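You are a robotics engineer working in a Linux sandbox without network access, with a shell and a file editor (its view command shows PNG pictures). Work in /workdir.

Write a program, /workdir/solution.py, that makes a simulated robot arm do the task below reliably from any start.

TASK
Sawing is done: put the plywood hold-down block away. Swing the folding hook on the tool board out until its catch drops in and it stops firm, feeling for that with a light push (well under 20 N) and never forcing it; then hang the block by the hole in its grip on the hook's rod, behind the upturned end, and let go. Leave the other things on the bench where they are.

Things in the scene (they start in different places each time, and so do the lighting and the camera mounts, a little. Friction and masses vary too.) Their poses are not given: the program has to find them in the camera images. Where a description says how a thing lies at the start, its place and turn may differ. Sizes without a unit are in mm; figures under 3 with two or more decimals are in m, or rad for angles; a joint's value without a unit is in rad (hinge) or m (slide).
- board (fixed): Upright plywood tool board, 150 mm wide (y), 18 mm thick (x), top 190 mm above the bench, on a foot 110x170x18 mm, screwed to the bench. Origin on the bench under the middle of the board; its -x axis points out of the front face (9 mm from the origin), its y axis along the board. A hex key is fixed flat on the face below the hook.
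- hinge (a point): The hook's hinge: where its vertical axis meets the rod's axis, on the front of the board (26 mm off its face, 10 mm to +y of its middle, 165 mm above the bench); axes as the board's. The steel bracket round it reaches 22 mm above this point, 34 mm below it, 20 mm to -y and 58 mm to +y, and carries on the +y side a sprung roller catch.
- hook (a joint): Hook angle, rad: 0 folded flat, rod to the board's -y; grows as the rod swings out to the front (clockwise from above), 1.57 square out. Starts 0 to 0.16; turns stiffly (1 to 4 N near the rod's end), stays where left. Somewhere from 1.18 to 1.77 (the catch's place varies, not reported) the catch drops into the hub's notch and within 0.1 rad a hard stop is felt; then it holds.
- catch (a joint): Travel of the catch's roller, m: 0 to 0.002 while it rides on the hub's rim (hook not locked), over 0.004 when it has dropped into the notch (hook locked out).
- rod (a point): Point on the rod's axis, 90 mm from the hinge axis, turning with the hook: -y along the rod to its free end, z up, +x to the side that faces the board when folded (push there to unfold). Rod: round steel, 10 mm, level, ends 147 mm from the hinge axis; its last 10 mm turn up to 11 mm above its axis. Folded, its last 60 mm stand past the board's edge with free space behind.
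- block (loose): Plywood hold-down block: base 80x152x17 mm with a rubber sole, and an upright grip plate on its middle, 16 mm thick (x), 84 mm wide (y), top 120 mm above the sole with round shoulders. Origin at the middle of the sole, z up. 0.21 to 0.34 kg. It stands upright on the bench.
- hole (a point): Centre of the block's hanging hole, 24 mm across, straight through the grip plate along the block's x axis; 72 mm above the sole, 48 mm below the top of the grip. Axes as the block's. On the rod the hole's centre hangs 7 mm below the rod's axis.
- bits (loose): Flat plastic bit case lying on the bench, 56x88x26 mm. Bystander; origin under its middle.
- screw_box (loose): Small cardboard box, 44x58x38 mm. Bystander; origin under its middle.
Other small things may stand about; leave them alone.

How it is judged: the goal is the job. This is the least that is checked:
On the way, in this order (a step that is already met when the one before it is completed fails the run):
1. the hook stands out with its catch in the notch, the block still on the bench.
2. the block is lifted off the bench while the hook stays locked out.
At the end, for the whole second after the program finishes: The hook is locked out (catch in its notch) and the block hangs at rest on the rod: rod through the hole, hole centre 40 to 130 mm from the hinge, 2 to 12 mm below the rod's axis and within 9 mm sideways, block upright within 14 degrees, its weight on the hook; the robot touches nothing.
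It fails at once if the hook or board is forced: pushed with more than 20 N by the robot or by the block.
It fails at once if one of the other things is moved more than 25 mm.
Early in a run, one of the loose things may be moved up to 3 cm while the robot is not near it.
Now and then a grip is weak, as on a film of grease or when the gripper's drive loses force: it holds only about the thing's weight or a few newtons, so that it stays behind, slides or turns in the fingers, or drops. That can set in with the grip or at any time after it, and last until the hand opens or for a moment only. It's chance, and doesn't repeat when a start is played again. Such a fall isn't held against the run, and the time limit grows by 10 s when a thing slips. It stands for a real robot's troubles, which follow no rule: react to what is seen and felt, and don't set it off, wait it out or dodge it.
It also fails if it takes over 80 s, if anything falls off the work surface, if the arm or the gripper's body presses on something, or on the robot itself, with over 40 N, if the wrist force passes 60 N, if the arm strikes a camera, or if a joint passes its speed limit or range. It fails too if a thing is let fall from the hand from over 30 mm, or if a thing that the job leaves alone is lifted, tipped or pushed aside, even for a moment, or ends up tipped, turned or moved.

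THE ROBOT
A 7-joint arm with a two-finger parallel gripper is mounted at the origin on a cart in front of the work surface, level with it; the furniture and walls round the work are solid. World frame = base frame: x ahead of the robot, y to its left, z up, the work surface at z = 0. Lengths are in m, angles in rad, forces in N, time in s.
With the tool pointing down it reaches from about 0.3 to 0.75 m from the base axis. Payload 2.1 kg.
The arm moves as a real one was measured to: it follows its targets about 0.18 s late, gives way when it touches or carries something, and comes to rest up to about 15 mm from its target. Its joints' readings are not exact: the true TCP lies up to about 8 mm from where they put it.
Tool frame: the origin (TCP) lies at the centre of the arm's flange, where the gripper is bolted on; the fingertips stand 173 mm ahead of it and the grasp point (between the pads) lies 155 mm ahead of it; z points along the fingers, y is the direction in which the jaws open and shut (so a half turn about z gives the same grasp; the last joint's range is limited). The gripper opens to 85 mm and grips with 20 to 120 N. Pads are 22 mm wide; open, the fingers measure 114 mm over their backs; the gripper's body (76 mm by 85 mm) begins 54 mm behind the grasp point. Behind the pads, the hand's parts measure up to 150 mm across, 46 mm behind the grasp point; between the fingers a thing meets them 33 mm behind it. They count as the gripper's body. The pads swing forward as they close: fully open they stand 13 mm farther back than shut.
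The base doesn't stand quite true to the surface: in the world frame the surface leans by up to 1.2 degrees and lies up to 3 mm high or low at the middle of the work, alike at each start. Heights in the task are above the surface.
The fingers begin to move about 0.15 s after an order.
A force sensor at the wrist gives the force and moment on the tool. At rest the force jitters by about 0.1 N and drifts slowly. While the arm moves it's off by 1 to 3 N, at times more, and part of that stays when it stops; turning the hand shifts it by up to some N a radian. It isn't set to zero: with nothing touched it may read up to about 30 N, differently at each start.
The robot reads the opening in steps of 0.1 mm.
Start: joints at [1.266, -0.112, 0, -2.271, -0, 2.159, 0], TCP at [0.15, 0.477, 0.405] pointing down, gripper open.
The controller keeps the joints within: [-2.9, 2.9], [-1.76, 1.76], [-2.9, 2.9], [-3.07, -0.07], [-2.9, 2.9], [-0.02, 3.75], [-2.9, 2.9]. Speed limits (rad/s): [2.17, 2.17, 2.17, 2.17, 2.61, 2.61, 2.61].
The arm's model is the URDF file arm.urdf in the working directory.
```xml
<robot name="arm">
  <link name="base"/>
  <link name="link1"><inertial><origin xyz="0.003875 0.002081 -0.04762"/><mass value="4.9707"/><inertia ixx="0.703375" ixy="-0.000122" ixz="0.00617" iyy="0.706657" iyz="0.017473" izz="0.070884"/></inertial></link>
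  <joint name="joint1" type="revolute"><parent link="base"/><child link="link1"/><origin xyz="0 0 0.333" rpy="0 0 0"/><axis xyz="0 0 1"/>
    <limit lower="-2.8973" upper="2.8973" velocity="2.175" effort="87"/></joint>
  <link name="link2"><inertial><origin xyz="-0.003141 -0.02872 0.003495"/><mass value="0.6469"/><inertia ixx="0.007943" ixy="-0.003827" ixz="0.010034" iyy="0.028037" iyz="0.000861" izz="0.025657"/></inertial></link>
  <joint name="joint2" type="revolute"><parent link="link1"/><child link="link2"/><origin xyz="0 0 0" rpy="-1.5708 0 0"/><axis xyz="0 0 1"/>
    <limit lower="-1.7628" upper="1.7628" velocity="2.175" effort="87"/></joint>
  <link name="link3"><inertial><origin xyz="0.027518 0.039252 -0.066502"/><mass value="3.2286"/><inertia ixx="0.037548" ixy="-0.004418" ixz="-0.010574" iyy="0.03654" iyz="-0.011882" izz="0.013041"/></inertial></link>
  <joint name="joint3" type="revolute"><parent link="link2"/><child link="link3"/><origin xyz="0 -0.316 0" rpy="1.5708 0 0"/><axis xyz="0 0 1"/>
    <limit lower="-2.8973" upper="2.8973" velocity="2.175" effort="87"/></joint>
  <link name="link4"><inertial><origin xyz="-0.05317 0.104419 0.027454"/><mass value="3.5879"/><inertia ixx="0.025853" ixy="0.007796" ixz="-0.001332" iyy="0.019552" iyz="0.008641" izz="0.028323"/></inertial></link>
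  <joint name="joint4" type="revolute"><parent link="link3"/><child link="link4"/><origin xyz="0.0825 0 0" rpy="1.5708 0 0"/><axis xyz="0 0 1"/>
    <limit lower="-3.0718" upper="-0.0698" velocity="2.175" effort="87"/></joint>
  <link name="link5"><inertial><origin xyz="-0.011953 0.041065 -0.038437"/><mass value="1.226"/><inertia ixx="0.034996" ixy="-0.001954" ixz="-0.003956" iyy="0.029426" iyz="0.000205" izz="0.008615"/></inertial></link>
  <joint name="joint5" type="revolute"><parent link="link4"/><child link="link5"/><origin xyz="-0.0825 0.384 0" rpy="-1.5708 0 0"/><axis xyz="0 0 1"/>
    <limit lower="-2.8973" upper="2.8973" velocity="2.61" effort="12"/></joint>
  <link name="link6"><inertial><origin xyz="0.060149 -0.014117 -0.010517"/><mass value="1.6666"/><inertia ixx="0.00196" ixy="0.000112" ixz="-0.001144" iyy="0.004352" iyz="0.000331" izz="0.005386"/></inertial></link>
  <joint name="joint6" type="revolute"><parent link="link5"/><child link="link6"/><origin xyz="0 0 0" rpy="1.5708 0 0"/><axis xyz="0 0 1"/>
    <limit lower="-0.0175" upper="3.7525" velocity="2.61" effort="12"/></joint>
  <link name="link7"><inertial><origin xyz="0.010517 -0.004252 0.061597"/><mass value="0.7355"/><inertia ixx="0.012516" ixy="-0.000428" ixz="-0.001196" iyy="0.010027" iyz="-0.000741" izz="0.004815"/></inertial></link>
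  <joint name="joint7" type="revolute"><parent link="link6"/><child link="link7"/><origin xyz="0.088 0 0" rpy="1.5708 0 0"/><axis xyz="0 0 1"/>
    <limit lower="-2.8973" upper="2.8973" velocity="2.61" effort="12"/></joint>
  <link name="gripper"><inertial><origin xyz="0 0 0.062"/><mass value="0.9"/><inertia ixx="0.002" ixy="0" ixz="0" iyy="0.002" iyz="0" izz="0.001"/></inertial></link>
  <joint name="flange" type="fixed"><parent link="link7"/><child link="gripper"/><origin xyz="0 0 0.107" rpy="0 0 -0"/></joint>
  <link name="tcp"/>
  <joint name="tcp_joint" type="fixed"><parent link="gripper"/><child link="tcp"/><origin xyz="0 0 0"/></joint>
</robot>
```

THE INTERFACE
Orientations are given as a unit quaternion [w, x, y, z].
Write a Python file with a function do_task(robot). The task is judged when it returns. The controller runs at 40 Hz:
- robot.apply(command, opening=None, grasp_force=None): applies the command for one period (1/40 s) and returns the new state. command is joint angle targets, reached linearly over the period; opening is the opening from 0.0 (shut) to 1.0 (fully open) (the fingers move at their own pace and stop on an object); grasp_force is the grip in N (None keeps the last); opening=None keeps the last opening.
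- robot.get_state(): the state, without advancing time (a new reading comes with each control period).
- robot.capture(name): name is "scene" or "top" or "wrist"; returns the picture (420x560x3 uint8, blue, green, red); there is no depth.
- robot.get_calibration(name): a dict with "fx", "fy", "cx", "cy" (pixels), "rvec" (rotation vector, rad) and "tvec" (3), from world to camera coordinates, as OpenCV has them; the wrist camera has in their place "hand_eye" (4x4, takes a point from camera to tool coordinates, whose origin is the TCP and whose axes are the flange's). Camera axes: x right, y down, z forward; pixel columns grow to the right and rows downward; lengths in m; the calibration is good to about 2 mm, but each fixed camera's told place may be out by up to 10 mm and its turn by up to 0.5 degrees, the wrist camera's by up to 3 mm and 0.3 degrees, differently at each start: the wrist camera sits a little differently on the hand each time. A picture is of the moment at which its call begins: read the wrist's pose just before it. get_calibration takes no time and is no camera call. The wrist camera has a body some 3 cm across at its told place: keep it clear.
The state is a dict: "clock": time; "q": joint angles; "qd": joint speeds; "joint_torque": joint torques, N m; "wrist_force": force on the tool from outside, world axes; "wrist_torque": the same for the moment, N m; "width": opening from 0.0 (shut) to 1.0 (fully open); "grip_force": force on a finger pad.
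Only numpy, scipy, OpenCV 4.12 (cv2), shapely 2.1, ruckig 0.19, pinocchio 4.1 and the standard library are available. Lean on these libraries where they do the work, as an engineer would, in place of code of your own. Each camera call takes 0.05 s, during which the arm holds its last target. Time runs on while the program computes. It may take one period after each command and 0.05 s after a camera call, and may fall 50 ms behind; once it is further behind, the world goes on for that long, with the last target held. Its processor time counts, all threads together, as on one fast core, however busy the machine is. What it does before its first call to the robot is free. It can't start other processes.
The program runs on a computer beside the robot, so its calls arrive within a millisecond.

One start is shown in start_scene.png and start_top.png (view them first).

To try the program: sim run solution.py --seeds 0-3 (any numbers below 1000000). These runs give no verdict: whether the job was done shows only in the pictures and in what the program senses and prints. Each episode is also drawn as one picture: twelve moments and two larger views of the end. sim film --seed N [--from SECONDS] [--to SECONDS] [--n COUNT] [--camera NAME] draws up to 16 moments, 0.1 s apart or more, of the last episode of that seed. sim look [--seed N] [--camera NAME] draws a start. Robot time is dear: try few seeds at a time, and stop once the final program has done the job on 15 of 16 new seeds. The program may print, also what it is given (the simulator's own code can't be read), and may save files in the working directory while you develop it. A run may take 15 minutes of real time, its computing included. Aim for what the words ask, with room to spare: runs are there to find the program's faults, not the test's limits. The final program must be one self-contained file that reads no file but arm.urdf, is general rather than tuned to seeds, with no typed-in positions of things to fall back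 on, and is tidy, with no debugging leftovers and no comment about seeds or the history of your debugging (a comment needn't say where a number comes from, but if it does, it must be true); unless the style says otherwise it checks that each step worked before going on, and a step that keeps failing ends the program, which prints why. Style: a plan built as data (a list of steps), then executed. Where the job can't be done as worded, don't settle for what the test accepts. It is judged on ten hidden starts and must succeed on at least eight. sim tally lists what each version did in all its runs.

View /workdir/start_scene.png

View /workdir/start_top.png

```bash
cd /workdir; ls -la; sim --help; nproc; python3 -c "import cv2,scipy,numpy;print(cv2.__version__,scipy.__version__,numpy.__version__)"; pip list 2>/dev/null
```

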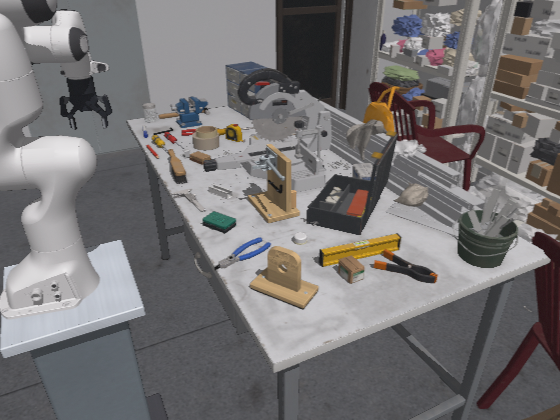

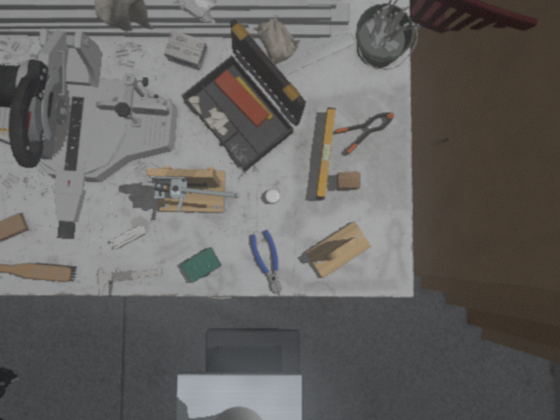

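```text
total 668
drwxr-xr-x  3 agent agent   4096 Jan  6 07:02 .
drwxr-xr-x 23 root  root    4096 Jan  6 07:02 ..
-rw-r--r--  1 agent agent   3558 Jan  1  1970 arm.urdf
drwxr-xr-x  2 agent agent   4096 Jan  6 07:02 pics
-rw-r--r--  1 agent agent 340011 Jan  1  1970 start_scene.png
-rw-r--r--  1 agent agent 319759 Jan  1  1970 start_top.png
usage: sim [-h] {run,look,film,tally} ...

positional arguments:
  {run,look,film,tally}

options:
  -h, --help            show this help message and exit
4
4.12.0 1.16.1 2.3.5
```

```bash
cd /workdir; sim run --help; sim look --help; sim film --help; sim tally; for s in 0 1 2 3 4 5; do sim look --seed $s; done; ls -la pics
```

```text
usage: sim run [-h] [--seeds SEEDS] [--film] program

positional arguments:
  program

options:
  -h, --help     show this help message and exit
  --seeds SEEDS
  --film
usage: sim look [-h] [--seed SEED] [--camera CAMERA]

options:
  -h, --help       show this help message and exit
  --seed SEED
  --camera CAMERA
usage: sim film [-h] [--seed SEED] [--from START] [--to STOP] [--n N]
                [--camera CAMERA]

options:
  -h, --help       show this help message and exit
  --seed SEED
  --from START
  --to STOP
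  --n N
  --camera CAMERA
no runs yet
picture: /workdir/pics/look_1.png
picture: /workdir/pics/look_2.png
picture: /workdir/pics/look_3.png
picture: /workdir/pics/look_4.png
picture: /workdir/pics/look_5.png
picture: /workdir/pics/look_6.png
total 1988
drwxr-xr-x 2 agent agent   4096 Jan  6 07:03 .
drwxr-xr-x 3 agent agent   4096 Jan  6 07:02 ..
-rw-r--r-- 1 agent agent 323610 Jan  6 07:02 look_1.png
-rw-r--r-- 1 agent agent 337804 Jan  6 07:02 look_2.png
-rw-r--r-- 1 agent agent 339076 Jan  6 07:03 look_3.png
-rw-r--r-- 1 agent agent 332806 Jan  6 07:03 look_4.png
-rw-r--r-- 1 agent agent 336850 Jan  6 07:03 look_5.png
-rw-r--r-- 1 agent agent 343002 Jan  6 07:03 look_6.png
```

```bash
cd /workdir; for s in 0 1 2 3 4 5 6 7 8 9 10 11; do sim look --seed $s --camera top; done; sim look --seed 0 --camera wrist; python3 -c "
import cv2,numpy as np
im=[cv2.imread(f'pics/look_{i}.png') for i in range(1,7)]
print(im[0].shape)
cv2.imwrite('m1.png',np.vstack([np.hstack(im[:3]),np.hstack(im[3:])]))
im=[cv2.imread(f'pics/look_{i}.png')[80:330,60:460] for i in range(7,19)]
cv2.imwrite('m2.png',np.vstack([np.hstack(im[i:i+4]) for i in (0,4,8)]))
"
```

View /workdir/m1.png

View /workdir/m2.png

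View /workdir/pics/look_19.png

```text
picture: /workdir/pics/look_7.png
picture: /workdir/pics/look_8.png
picture: /workdir/pics/look_9.png
picture: /workdir/pics/look_10.png
picture: /workdir/pics/look_11.png
picture: /workdir/pics/look_12.png
picture: /workdir/pics/look_13.png
picture: /workdir/pics/look_14.png
picture: /workdir/pics/look_15.png
picture: /workdir/pics/look_16.png
picture: /workdir/pics/look_17.png
picture: /workdir/pics/look_18.png
picture: /workdir/pics/look_19.png
(420, 560, 3)
```

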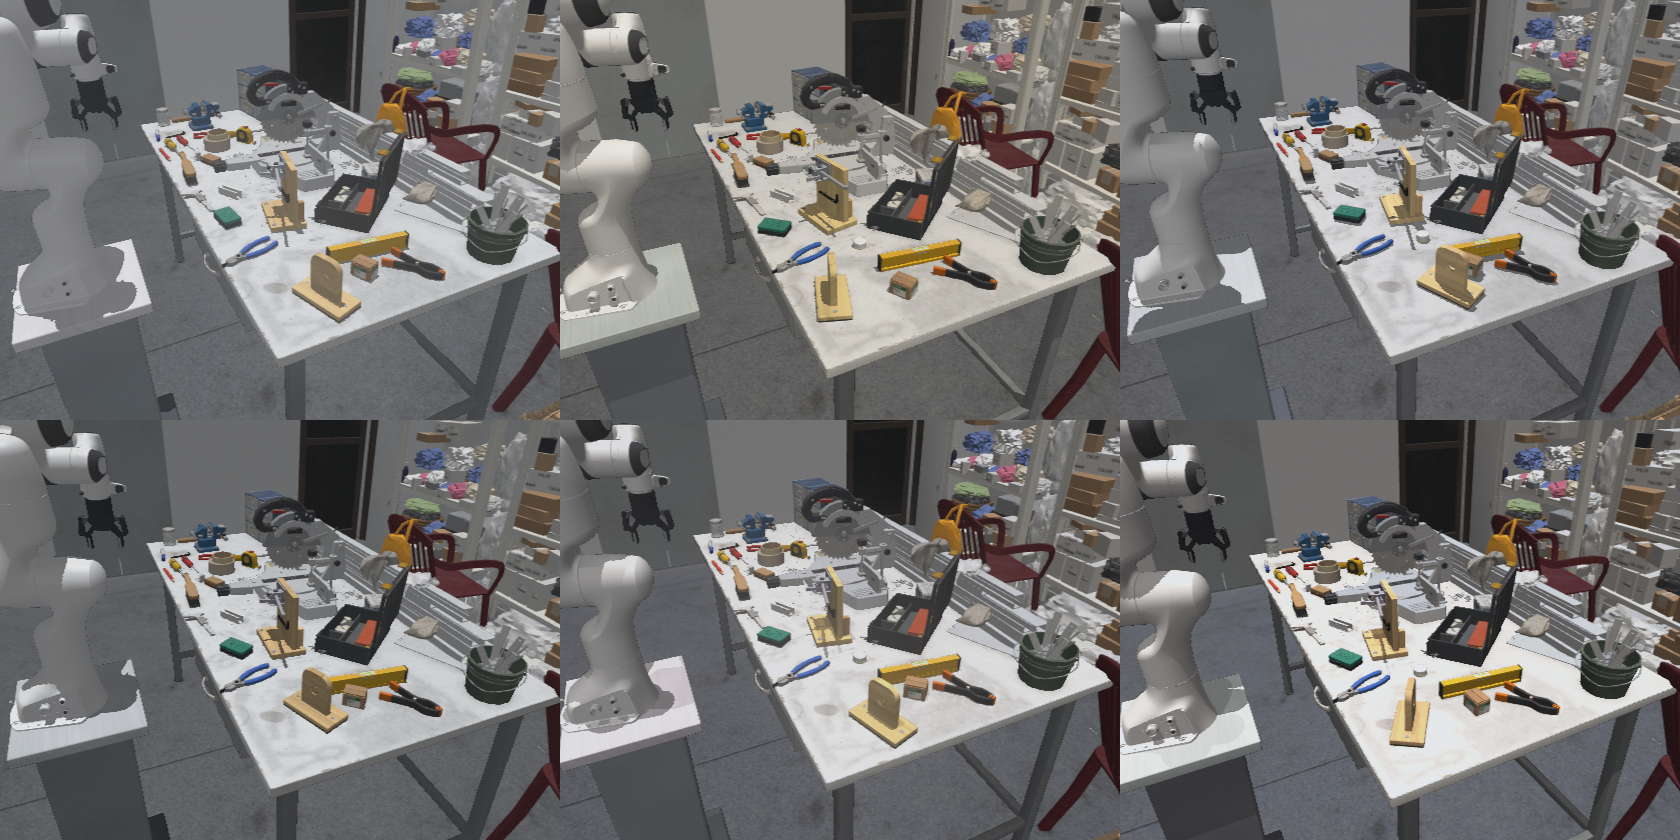

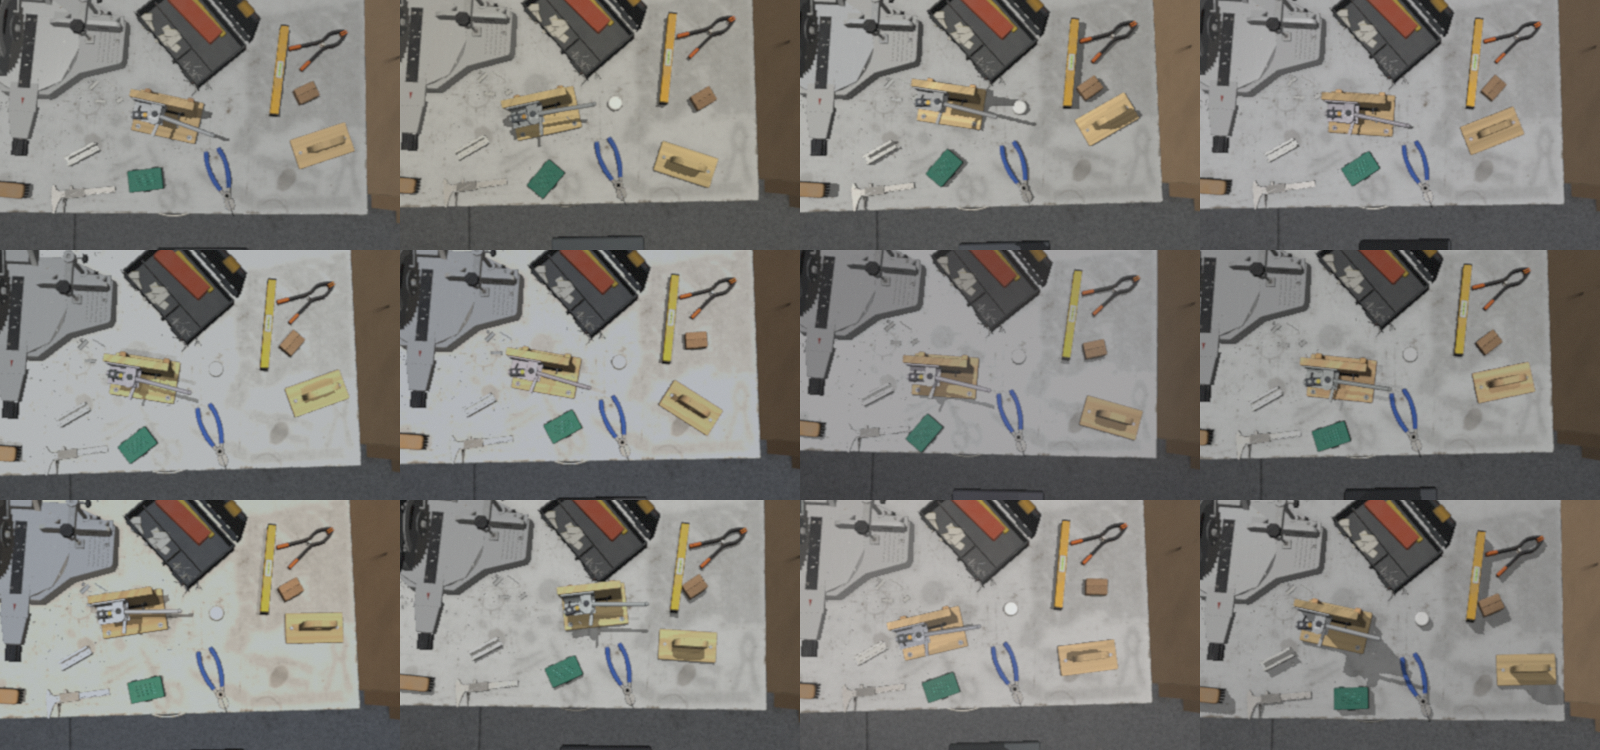

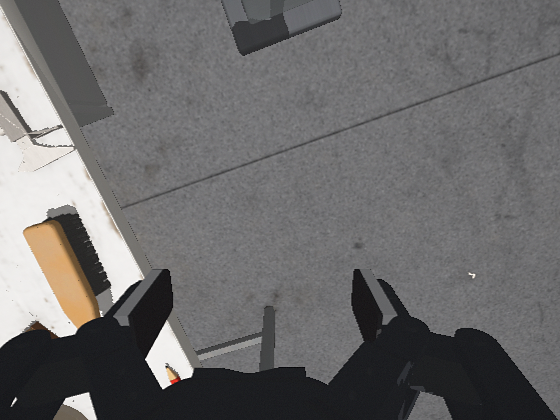

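```bash
cd /workdir; mkdir -p dev data; cat > dev/p0.py <<'E'
import numpy as np, cv2, pickle, os
def do_task(robot):
    np.set_printoptions(precision=4,suppress=True)
    print(os.getcwd())
    print(robot.get_state())
    d={}
    for n in ('scene','top','wrist'):
        c=robot.get_calibration(n); print(n,c)
        d[n]=(c,robot.capture(n))
        if 'rvec' in c:
            R=cv2.Rodrigues(np.array(c['rvec'],float))[0]; print(-R.T@np.array(c['tvec']),R)
    pickle.dump(d,open('data/p0.pkl','wb'))
E
time sim run dev/p0.py --seeds 0; ls data
```

```text
seed 0: ran (1.45 s)
  peaks (forces smoothed over 0.04 s; joint_speed as a share of its limit): {'wrist_N': 0.08, 'joint_speed': 0.0}
  printed:
    /workdir
    {'clock': 0.0, 'q': array([ 1.266 , -0.1127,  0.0001, -2.2702, -0.    ,  2.1592,  0.0001]), 'qd': array([-0.0035, -0.0014, -0.0031, -0.0006,  0.0014,  0.0056,  0.0006]), 'joint_torque': array([ -0.3142, -26.121 ,  -0.4312,  22.1947,   0.5729,   2.3829,
             0.1667]), 'wrist_force': array([  6.6334,  12.9987, -21.7887]), 'wrist_torque': array([ 0.326 , -0.4083, -0.1456]), 'grip_force': 0.0, 'width': 1.0000936768149882}
    scene {'fx': 453.6871055932077, 'fy': 453.6871055932077, 'cx': 285.87866664700556, 'cy': 214.5170457575969, 'rvec': array([ 2.0378, -0.4829,  0.2227]), 'tvec': array([-0.5236,  0.1889,  1.1646])}
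    [ 0.1097 -1.0683  0.7162] [[ 0.9037 -0.426  -0.0427]
     [-0.2441 -0.4307 -0.8689]
     [ 0.3517  0.7957 -0.4932]]
    top {'fx': 546.4850066663878, 'fy': 546.4850066663878, 'cx': 284.05026854284375, 'cy': 210.71212196722604, 'rvec': array([ 2.1815, -2.1823,  0.074 ]), 'tvec': array([-0.0786,  0.5676,  1.3926])}
    [ 0.4648 -0.0858  1.4298] [[-0.0002 -1.     -0.005 ]
     [-0.9974  0.0005 -0.0727]
     [ 0.0727  0.005  -0.9973]]
    wrist {'fx': 307.5398158975948, 'fy': 307.5398158975948, 'cx': 280.70716359389513, 'cy': 209.45062499983746, 'hand_eye': array([[ 0.0004,  0.9547,  0.2977, -0.0753],
           [-1.    ,  0.0002,  0.0006, -0.0104],
           [ 0.0005, -0.2977,  0.9547,  0.0318],
           [ 0.    ,  0.    ,  0.    ,  1.    ]])}
1 run
p0.pkl

real	0m6.402s
user	0m0.030s
sys	0m0.021s
```

```bash
cd /workdir; cat > dev/p1.py <<'E'
import numpy as np, cv2, pickle, pinocchio as pin
from scipy.spatial.transform import Rotation as Rot
M=pin.buildModelFromUrdf('arm.urdf'); D=M.createData(); F=M.getFrameId('tcp')
def fk(q):
    pin.framesForwardKinematics(M,D,q); return D.oMf[F].homogeneous.copy()
def ik(T,q):
    q=q.copy()
    for _ in range(60):
        C=fk(q); e=np.r_[T[:3,3]-C[:3,3],pin.log3(T[:3,:3]@C[:3,:3].T)]
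        J=pin.computeFrameJacobian(M,D,q,F,pin.LOCAL_WORLD_ALIGNED)
        J=np.vstack([J,[0,0,1,0,0,0,0]]); e=np.r_[e,-q[2]]
        dq=np.linalg.solve(J.T@J+1e-5*np.eye(7),J.T@e); q+=dq*min(1,.3/max(abs(dq).max(),1e-9))
        if abs(e).max()<1e-6: break
    return q
def pose(p,yaw,tilt=0):
    R=Rot.from_euler('z',yaw).as_matrix()@np.diag([1,-1,-1.])@Rot.from_euler('y',tilt).as_matrix()
    T=np.eye(4);T[:3,:3]=R;T[:3,3]=np.array(p)-R[:,2]*.155;return T
def do_task(robot):
    log=[];shots=[]
    cal={n:robot.get_calibration(n) for n in('scene','top','wrist')}
    fixed={n:robot.capture(n) for n in('scene','top')}
    qc=robot.get_state()['q'].copy()
    def ap(q,o=None):
        s=robot.apply(q,o);log.append((q.copy(),s));return s
    def go(T,o=None):
        nonlocal qc
        q1=ik(T,qc);n=int(40*max(.8,abs(q1-qc).max()*1.5))
        for i in range(1,n+1):
            u=i/n;ap(qc+(q1-qc)*u**3*(10-15*u+6*u*u),o)
        qc=q1
        for i in range(25):s=ap(qc)
        print(np.round((fk(s['q'])-T)[:3,3]*1000,1),np.round(s['q']-qc,4),np.round(s['wrist_force'],1))
        shots.append((s,robot.capture('wrist')))
    h=np.pi/2
    for p,y,t in [((.52,.05,.30),0,0),((.5,.05,.26),0,.4),((.55,-.02,.25),h,0),((.55,.10,.25),-h,0),((.55,.03,.23),.8,0.2),((.5,.08,.23),0,0),((.44,.08,.23),h,0),
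                  ((.52,-.34,.25),0,0),((.50,-.34,.2),0.3,0.4),((.53,-.34,.2),h+.3,0),((.53,-.34,.2),-h+.3,0),((.53,-.34,.16),-h+.3,0)]:
        go(pose(p,y,t))
    go(pose((.53,-.34,.2),-h+.3),0.)
    go(pose((.53,-.34,.205),-h+.3),0.2)
    pickle.dump(dict(cal=cal,fixed=fixed,shots=shots,log=log),open('data/p1.pkl','wb'))
E
time sim run dev/p1.py --seeds 0; python3 -c "
import pickle,cv2,numpy as np
d=pickle.load(open('data/p1.pkl','rb'));im=[s[1] for s in d['shots']]
cv2.imwrite('m1.png',np.vstack([np.hstack(im[:3]),np.hstack(im[3:6])]))
cv2.imwrite('m2.png',np.vstack([np.hstack(im[7:10]),np.hstack([im[10],im[11],im[12]])]))"
```

View /workdir/m1.png

View /workdir/m2.png

```text
seed 0: ran (39.79 s, 0.17 s of it while the program computed)
  peaks (forces smoothed over 0.04 s; joint_speed as a share of its limit): {'wrist_N': 3.14, 'joint_speed': 0.57}
  printed:
    [-5.6 -0.4 -1.6] [ 0.0118 -0.0194 -0.0113 -0.0297  0.      0.026  -0.0149] [  8.4  11.1 -21.9]
    [ 7.2 -1.1 -0.8] [ 0.0013  0.0237 -0.0033  0.0254  0.0248 -0.0173 -0.0303] [  8.5  11.  -20.9]
    [-7.1  3.1 -0.2] [ 0.0104 -0.0237 -0.0033 -0.0337 -0.0254  0.025   0.0404] [  5.9  13.2 -21.8]
    [-7.1 -2.4 -0.6] [-0.0069 -0.0234  0.0068 -0.034  -0.0243  0.0223  1.6706] [  3.9  10.6 -21.8]
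    [ 6.8  3.7 -1.4] [ 3.0000e-03  2.3200e-02  3.5000e-03  2.8700e-02 -2.7600e-02 -2.0100e-02
      4.3486e+00] [  4.   11.4 -21.8]
    [ 7.5  1.5 -2.3] [-0.0076  0.0244  0.0071  0.0218  0.0163  0.0048  3.2487] [  4.   10.6 -21.7]
    [ 7.3  1.  -1.6] [-0.009   0.027   0.0071  0.026   0.0163 -0.011   4.7973] [  4.1  10.8 -21.6]
    [-5.   4.9 -0.8] [ 4.8000e-03 -2.2200e-02 -3.5000e-03 -3.5500e-02  1.0700e-02  2.2800e-02
      3.9672e+00] [  4.4  12.2 -21.6]
    [ 5.1 -2.6 -1.5] [ 3.200e-03  1.820e-02 -3.500e-03  2.410e-02 -2.320e-02 -1.910e-02
      4.772e+00] [  5.4  13.  -21.6]
    [-6.7  5.2  1. ] [-5.8000e-03 -2.7300e-02  6.2000e-03 -4.0000e-02  1.9400e-02  2.2400e-02
      5.8293e+00] [  4.3  12.3 -21.6]
    [-6.7  5.2  1. ] [-0.0058 -0.0273  0.0062 -0.04    0.0194  0.0225  2.6877] [  4.4  12.3 -21.6]
    [-1.9  1.9  1.4] [-0.0058 -0.0077  0.0062 -0.0054  0.0188 -0.0119  2.6877] [  4.4  12.3 -21.5]
    [-2.3  2.3 -2. ] [-0.0058 -0.0084  0.0062 -0.0198  0.0189  0.0189  2.6878] [  4.3  12.4 -21.8]
    [-1.9  2.  -4.9] [-0.0059 -0.0034  0.0061 -0.0199  0.0189  0.0227  2.6878] [  4.3  12.2 -21.7]
seed 0 drawn, picture: /workdir/pics/film_2_0.png
1 run

real	1m8.560s
user	0m0.034s
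sys	0m0.020s
```

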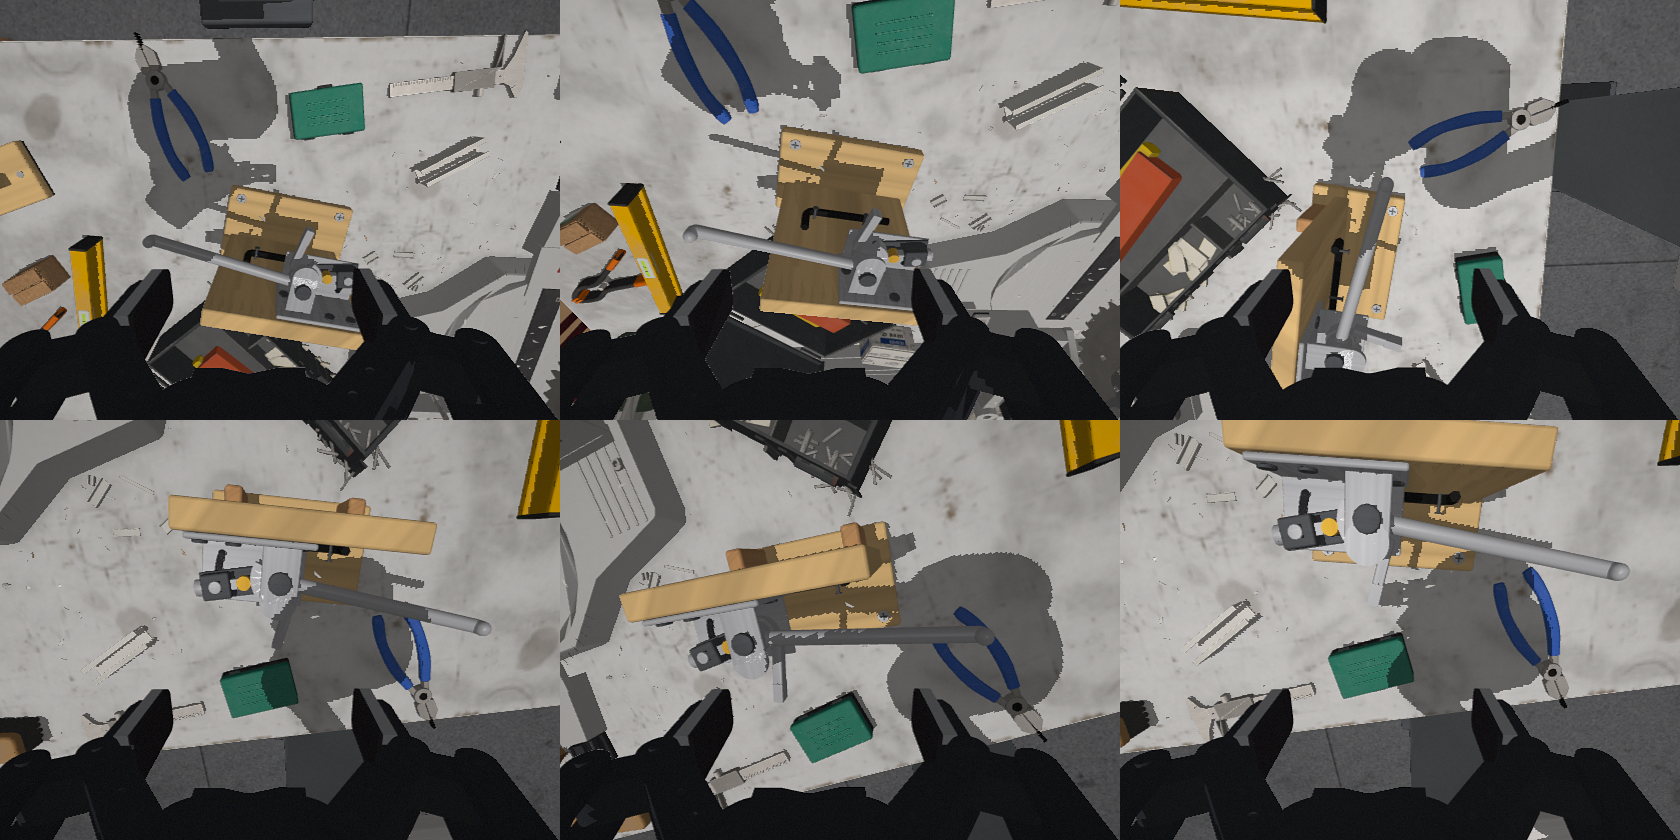

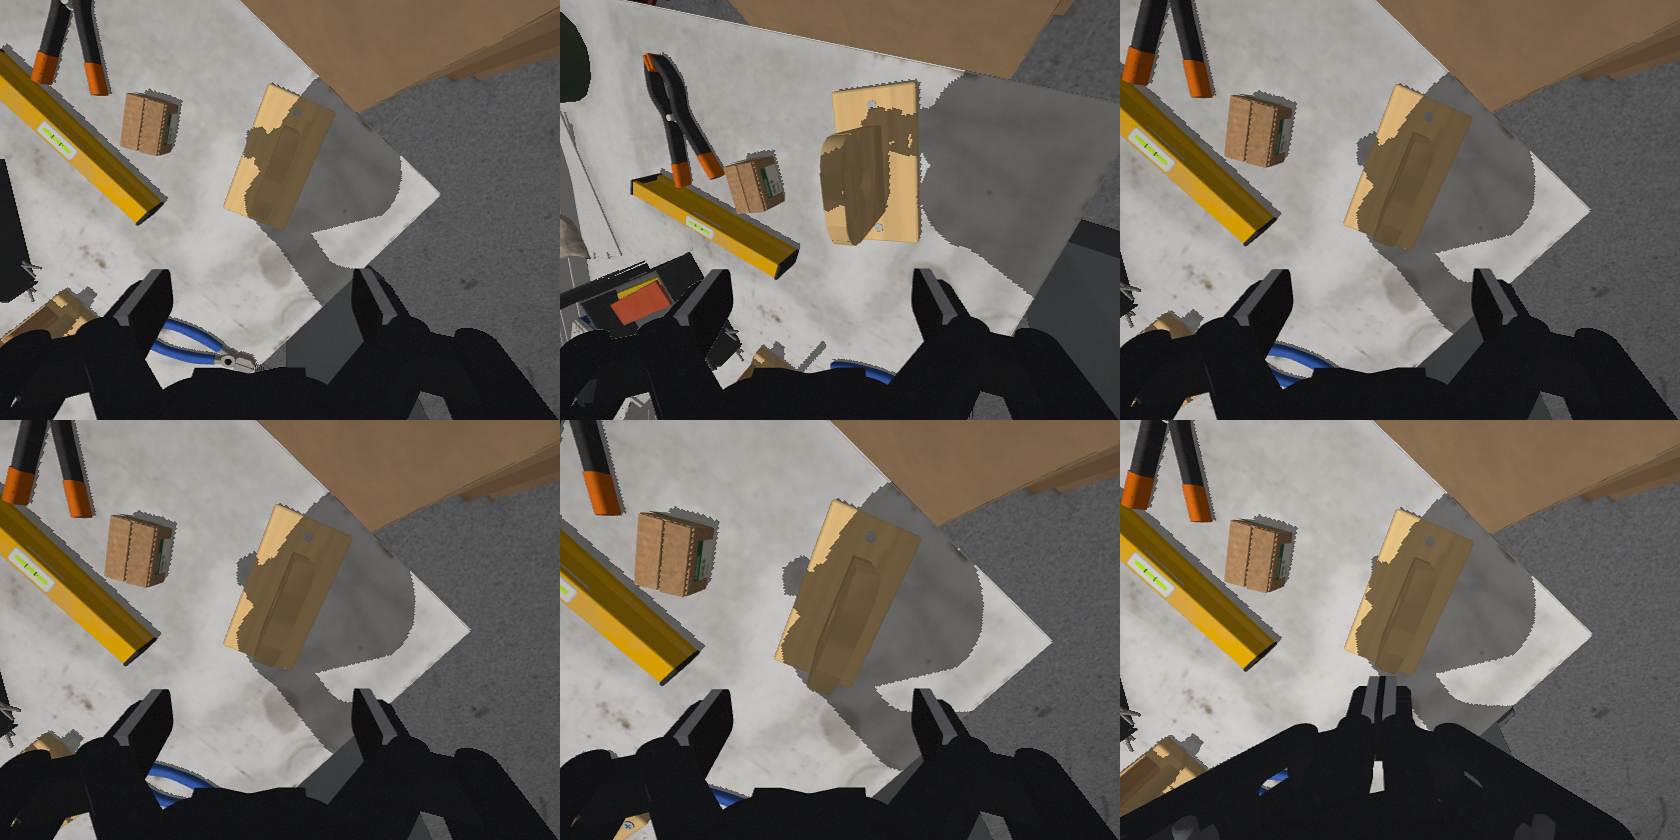

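```bash
cd /workdir; cat > dev/plot.py <<'E'
import numpy as np,cv2
def plot(rows,fn,W=1600,H=170):
    out=[]
    for name,t,ys in rows:
        im=np.full((H,W,3),255,np.uint8);ys=np.atleast_2d(np.array(ys,float));t=np.array(t)
        lo,hi=np.nanmin(ys),np.nanmax(ys)+1e-9
        X=lambda t_:(t_-t[0])/(t[-1]-t[0])*(W-1);Y=lambda y:H-6-(y-lo)/(hi-lo)*(H-12)
        st=1 if t[-1]-t[0]<30 else 5
        for k in np.arange(np.ceil(t[0]),t[-1],st):
            cv2.line(im,(int(X(k)),0),(int(X(k)),H),(225,225,225));cv2.putText(im,'%d'%k,(int(X(k)),H-3),0,.35,(90,90,90))
        if lo<0<hi:cv2.line(im,(0,int(Y(0))),(W,int(Y(0))),(190,190,190))
        for y,c in zip(ys,[(0,0,220),(0,150,0),(220,0,0),(0,150,200),(150,0,150),(150,150,0),(0,0,0)]):
            cv2.polylines(im,[np.c_[X(t),Y(y)].astype(np.int32)],False,c,1,cv2.LINE_AA)
        cv2.putText(im,'%s [%.4g, %.4g]'%(name,lo,hi),(5,14),0,.5,(0,0,0));im[-1]=0;out.append(im)
    cv2.imwrite(fn,np.vstack(out))
E
cat > dev/id.py <<'E'
import sys;sys.path.insert(0,'dev')
from p1 import *;from plot import plot
np.set_printoptions(precision=3,suppress=True,linewidth=150)
d=pickle.load(open('data/p1.pkl','rb'));L=d['log']
c=np.clip(np.array([l[0] for l in L]),-2.9,2.9);q=np.array([l[1]['q'] for l in L]);qd=np.array([l[1]['qd'] for l in L]);t=np.array([l[1]['clock'] for l in L]);tau=np.array([l[1]['joint_torque'] for l in L])
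g=np.array([pin.computeGeneralizedGravity(M,D,x).copy() for x in q])
n=500
plot([(f'j{j+1} err, .18qd',t[:n],[(c-q)[:n,j],.18*qd[:n,j]]) for j in range(7)]+[('tau-g',t[:n],(tau-g)[:n].T)],'m1.png',H=140)
for j in range(7):
    m=abs(qd[:,j])>.03
    qdd=np.gradient(qd[:,j],t)
    A=np.c_[qd[m,j],np.sign(qd[m,j]),qdd[m],np.ones(m.sum())];x=np.linalg.lstsq(A,(c-q)[m,j],rcond=None)[0];print(j,x,np.std(A@x-(c-q)[m,j]))
print(q[-10:].std(0),qd[-10:].std(0))
E
python3 dev/id.py
```

View /workdir/m1.png

```text
0 [ 0.174  0.006  0.014 -0.001] 0.0034819927440230647
1 [0.211 0.025 0.025 0.001] 0.010684090743959599
2 [ 0.059 -0.001  0.019  0.012] 0.006498646294646543
3 [0.216 0.028 0.017 0.002] 0.0071537997929538785
4 [0.16  0.024 0.009 0.004] 0.0024343477098789563
5 [ 0.175  0.021  0.012 -0.001] 0.007978163685626968
6 [ 0.203  0.029  0.009 -0.001] 0.008934414130435987
[0. 0. 0. 0. 0. 0. 0.] [0.001 0.002 0.001 0.002 0.002 0.001 0.003]
```

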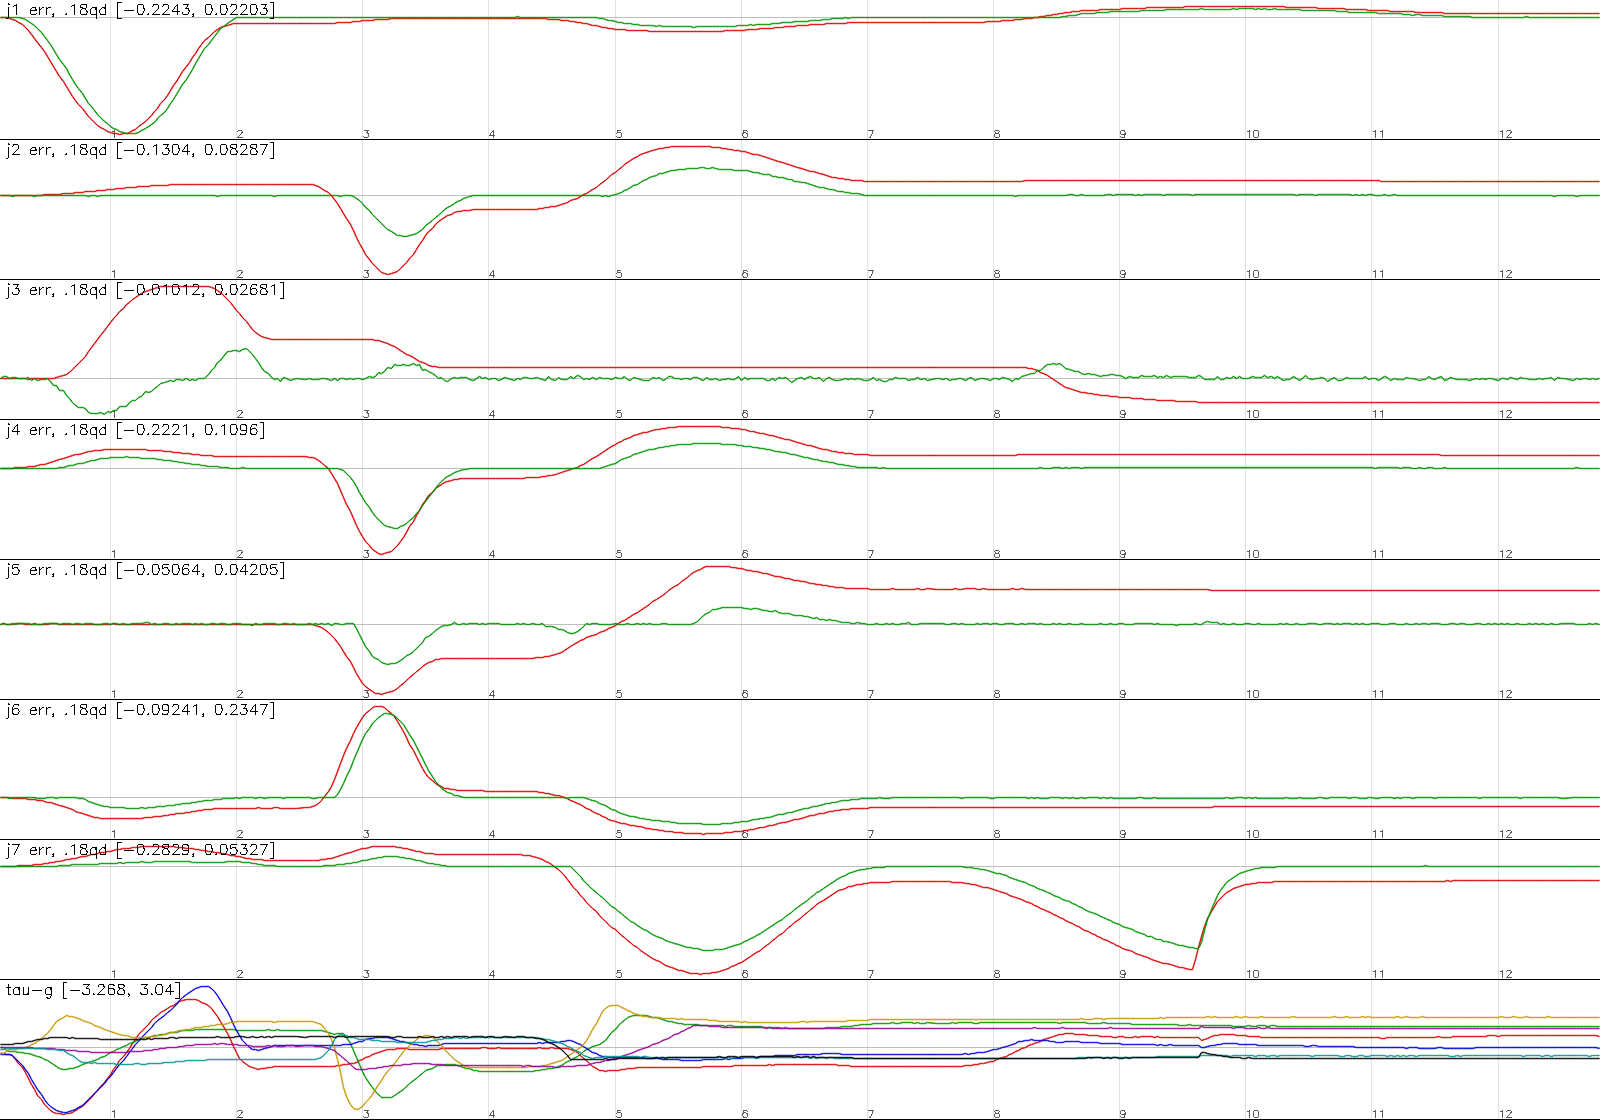

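```bash
cd /workdir; cat > dev/id2.py <<'E'
import sys;sys.path.insert(0,'dev')
from p1 import *;from plot import plot
np.set_printoptions(precision=3,suppress=True,linewidth=170)
d=pickle.load(open('data/p1.pkl','rb'));L=d['log']
c=np.clip(np.array([l[0] for l in L]),-2.9,2.9);q=np.array([l[1]['q'] for l in L]);qd=np.array([l[1]['qd'] for l in L]);t=np.array([l[1]['clock'] for l in L]);tau=np.array([l[1]['joint_torque'] for l in L])
g=np.array([pin.computeGeneralizedGravity(M,D,x).copy() for x in q])
Js=[pin.computeFrameJacobian(M,D,x,F,pin.LOCAL_WORLD_ALIGNED).copy() for x in q]
for dl in (0,.5,1,1.5,2):
  cd=np.array([np.interp(np.arange(len(c))-dl,np.arange(len(c)),c[:,j]) for j in range(7)]).T
  A=[];b=[]
  for i in range(5,len(q)):
    J=Js[i];e=cd[i]-q[i]
    A.append(np.c_[np.diag(e),-np.diag(qd[i]),J[:3].T@J[:3]@e,J[3:].T@J[3:]@e,-J[:3].T@J[:3]@qd[i],-J[3:].T@J[3:]@qd[i],np.eye(7)]);b.append(tau[i]-g[i])
  A=np.vstack(A);b=np.concatenate(b);x=np.linalg.lstsq(A,b,rcond=None)[0];print(dl,x,(A@x-b).reshape(-1,7).std(0))
qdd=np.gradient(qd,t,axis=0)
r=tau-np.array([pin.rnea(M,D,*a).copy() for a in zip(q,qd,qdd)])
for j in range(7):
    m=abs(qd[:,j])>.02
    A=np.c_[qd[m,j],np.sign(qd[m,j]),qdd[m,j],np.ones(m.sum())];x=np.linalg.lstsq(A,r[m,j],rcond=None)[0];print(j,x,np.std(A@x-r[m,j]))
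f=np.array([l[1]['wrist_force'] for l in L]);m=np.array([l[1]['wrist_torque'] for l in L])
plot([('F',t,(f-f[0]).T),('M',t,(m-m[0]).T),('qd',t,qd.T),('w',t,[l[1]['width'] for l in L])]+[('fr%d'%j,t,[r[:,j],qd[:,j]]) for j in (1,3,5)],'m1.png')
E
python3 dev/id2.py
```

View /workdir/m1.png

```text
0 [ 28.677  33.433  50.038  27.851  37.432  21.177  11.541   6.455   7.237   7.959   7.594   5.857   3.178   2.19  238.759   7.708  30.256   1.516  -0.073   0.061  -0.092
   0.071  -0.058  -0.017   0.13 ] [0.287 0.24  0.201 0.248 0.161 0.129 0.111]
0.5 [ 32.216  33.249  49.963  27.94   37.299  22.276  11.421   6.713   7.111   7.853   7.442   5.427   3.157   2.046 266.299   8.937  31.825   1.631  -0.089   0.069  -0.101
   0.054  -0.045  -0.011   0.146] [0.243 0.195 0.173 0.198 0.127 0.103 0.091]
1 [ 36.153  32.723  49.551  27.605  37.016  23.374  11.146   6.924   6.941   7.353   7.2     4.977   3.105   1.879 299.621  10.248  33.7     1.725  -0.105   0.08   -0.112
   0.037  -0.031  -0.007   0.161] [0.191 0.147 0.141 0.145 0.091 0.075 0.07 ]
1.5 [ 39.572  32.038  48.674  26.874  36.69   24.382  10.79    6.924   6.734   6.447   6.856   4.512   2.995   1.703 334.914  11.395  35.115   1.759  -0.117   0.093  -0.122
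   0.023  -0.019  -0.006   0.173] [0.144 0.103 0.113 0.097 0.058 0.048 0.051]
2 [ 42.732  31.056  47.28   25.665  36.307  25.395  10.313   6.76    6.505   4.863   6.434   4.049   2.857   1.519 375.593  12.495  36.536   1.752  -0.126   0.109  -0.133
   0.01   -0.008  -0.006   0.182] [0.11  0.069 0.1   0.055 0.03  0.024 0.039]
0 [-0.72   0.776 -0.018 -0.211] 0.137182416248969
1 [-0.028  1.244 -0.001  0.004] 0.1887333137262903
2 [-0.648  0.328 -0.003 -0.087] 0.1646523739528788
3 [-0.005  1.175  0.083  0.257] 0.12846918627307985
4 [-0.06   0.98   0.067  0.032] 0.03399680041224015
5 [-0.133  0.501  0.06   0.036] 0.0793000585386239
6 [-0.062  0.52   0.03  -0.021] 0.03321960592566142
```

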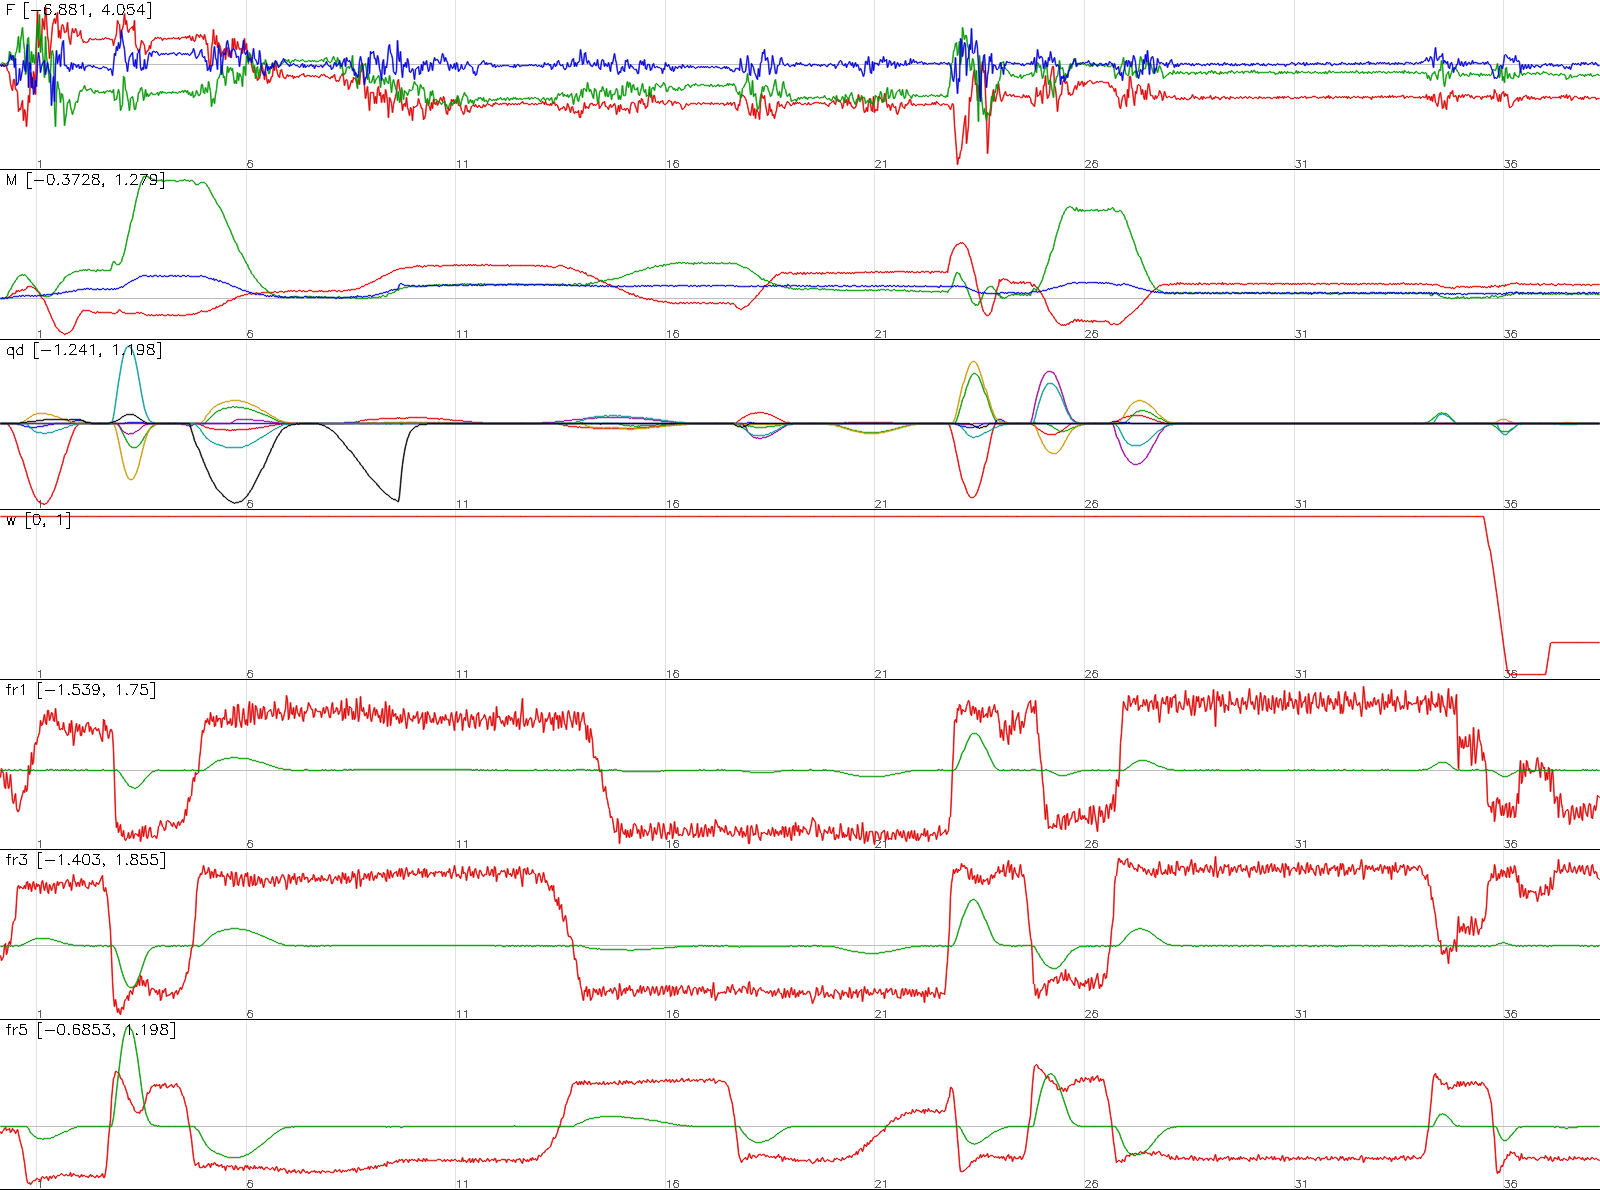

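```bash
cd /workdir; sed -i 's/for dl in (0,.5,1,1.5,2)/for dl in (2,2.25,2.5,2.75,3,3.5)/' dev/id2.py; python3 dev/id2.py | head -12
cat >> dev/id2.py <<'E'
print('filter')
from scipy.signal import lfilter
for dl in (0,.5,1,1.5,2):
 for T in (.5,1,1.5,2,2.5):
  cd=np.array([np.interp(np.arange(len(c))-dl,np.arange(len(c)),c[:,j]) for j in range(7)]).T
  a=T/(1+T);cd=lfilter([1-a],[1,-a],cd-cd[0],axis=0)+cd[0]
  A=[];b=[]
  for i in range(5,len(q)):
    J=Js[i];e=cd[i]-q[i]
    A.append(np.c_[np.diag(e),-np.diag(qd[i]),J[:3].T@J[:3]@e,J[3:].T@J[3:]@e,-J[:3].T@J[:3]@qd[i],-J[3:].T@J[3:]@qd[i],np.eye(7)]);b.append(tau[i]-g[i])
  A=np.vstack(A);b=np.concatenate(b);x=np.linalg.lstsq(A,b,rcond=None)[0];print(dl,T,(A@x-b).std())
E
python3 dev/id2.py | tail -25
```

```text
2 [ 42.732  31.056  47.28   25.665  36.307  25.395  10.313   6.76    6.505   4.863   6.434   4.049   2.857   1.519 375.593  12.495  36.536   1.752  -0.126   0.109  -0.133
   0.01   -0.008  -0.006   0.182] [0.11  0.069 0.1   0.055 0.03  0.024 0.039]
2.25 [ 43.785  30.605  46.426  24.984  36.154  25.847  10.08    6.566   6.388   3.948   6.201   3.82    2.764   1.431 394.701  12.91   36.752   1.719  -0.127   0.117  -0.138
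   0.005  -0.004  -0.006   0.185] [0.11  0.063 0.104 0.046 0.024 0.018 0.038]
2.5 [ 44.612  30.116  45.465  24.214  36.004  26.293   9.833   6.318   6.273   2.841   5.956   3.593   2.664   1.344 414.427  13.291  36.858   1.676  -0.128   0.125  -0.143
   0.001   0.     -0.007   0.186] [0.124 0.066 0.117 0.052 0.028 0.021 0.041]
2.75 [ 45.127  29.607  44.405  23.365  35.864  26.728   9.575   6.01    6.159   1.516   5.701   3.369   2.556   1.259 434.426  13.628  36.813   1.622  -0.127   0.133  -0.148
  -0.003   0.003  -0.008   0.187] [0.151 0.078 0.138 0.07  0.039 0.031 0.046]
3 [ 45.23   29.099  43.265  22.455  35.741  27.143   9.314   5.636   6.049  -0.053   5.439   3.149   2.441   1.177 454.196  13.905  36.568   1.556  -0.125   0.141  -0.153
  -0.006   0.006  -0.01    0.187] [0.187 0.096 0.165 0.093 0.053 0.043 0.055]
3.5 [ 44.268  28.421  41.057  20.827  35.617  27.772   8.902   4.764   5.841  -3.071   4.93    2.712   2.166   1.031 485.141  14.171  34.557   1.384  -0.118   0.154  -0.161
  -0.007   0.009  -0.013   0.184] [0.261 0.132 0.222 0.141 0.079 0.064 0.07 ]
0 0.5 0.17174789522366932
0 1 0.13960497288267604
0 1.5 0.11134805124582611
0 2 0.08904787670945785
0 2.5 0.07508236701021259
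0.5 0.5 0.1345976477803786
0.5 1 0.10378707215900813
0.5 1.5 0.08026464725010175
0.5 2 0.06780169568973335
0.5 2.5 0.06783279633095603
1 0.5 0.09648457733273608
1 1 0.0728933250577044
1 1.5 0.065396283905847
1 2 0.07305083634340322
1 2.5 0.0874394482018224
1.5 0.5 0.07015135904109959
1.5 1 0.06745008309900105
1.5 1.5 0.08213079398704888
1.5 2 0.10159912319091077
1.5 2.5 0.11970805104752347
2 0.5 0.07236663037940821
2 1 0.09526020841440466
2 1.5 0.12101059946429366
2 2 0.14301593226124765
2 2.5 0.15995781404173418
```

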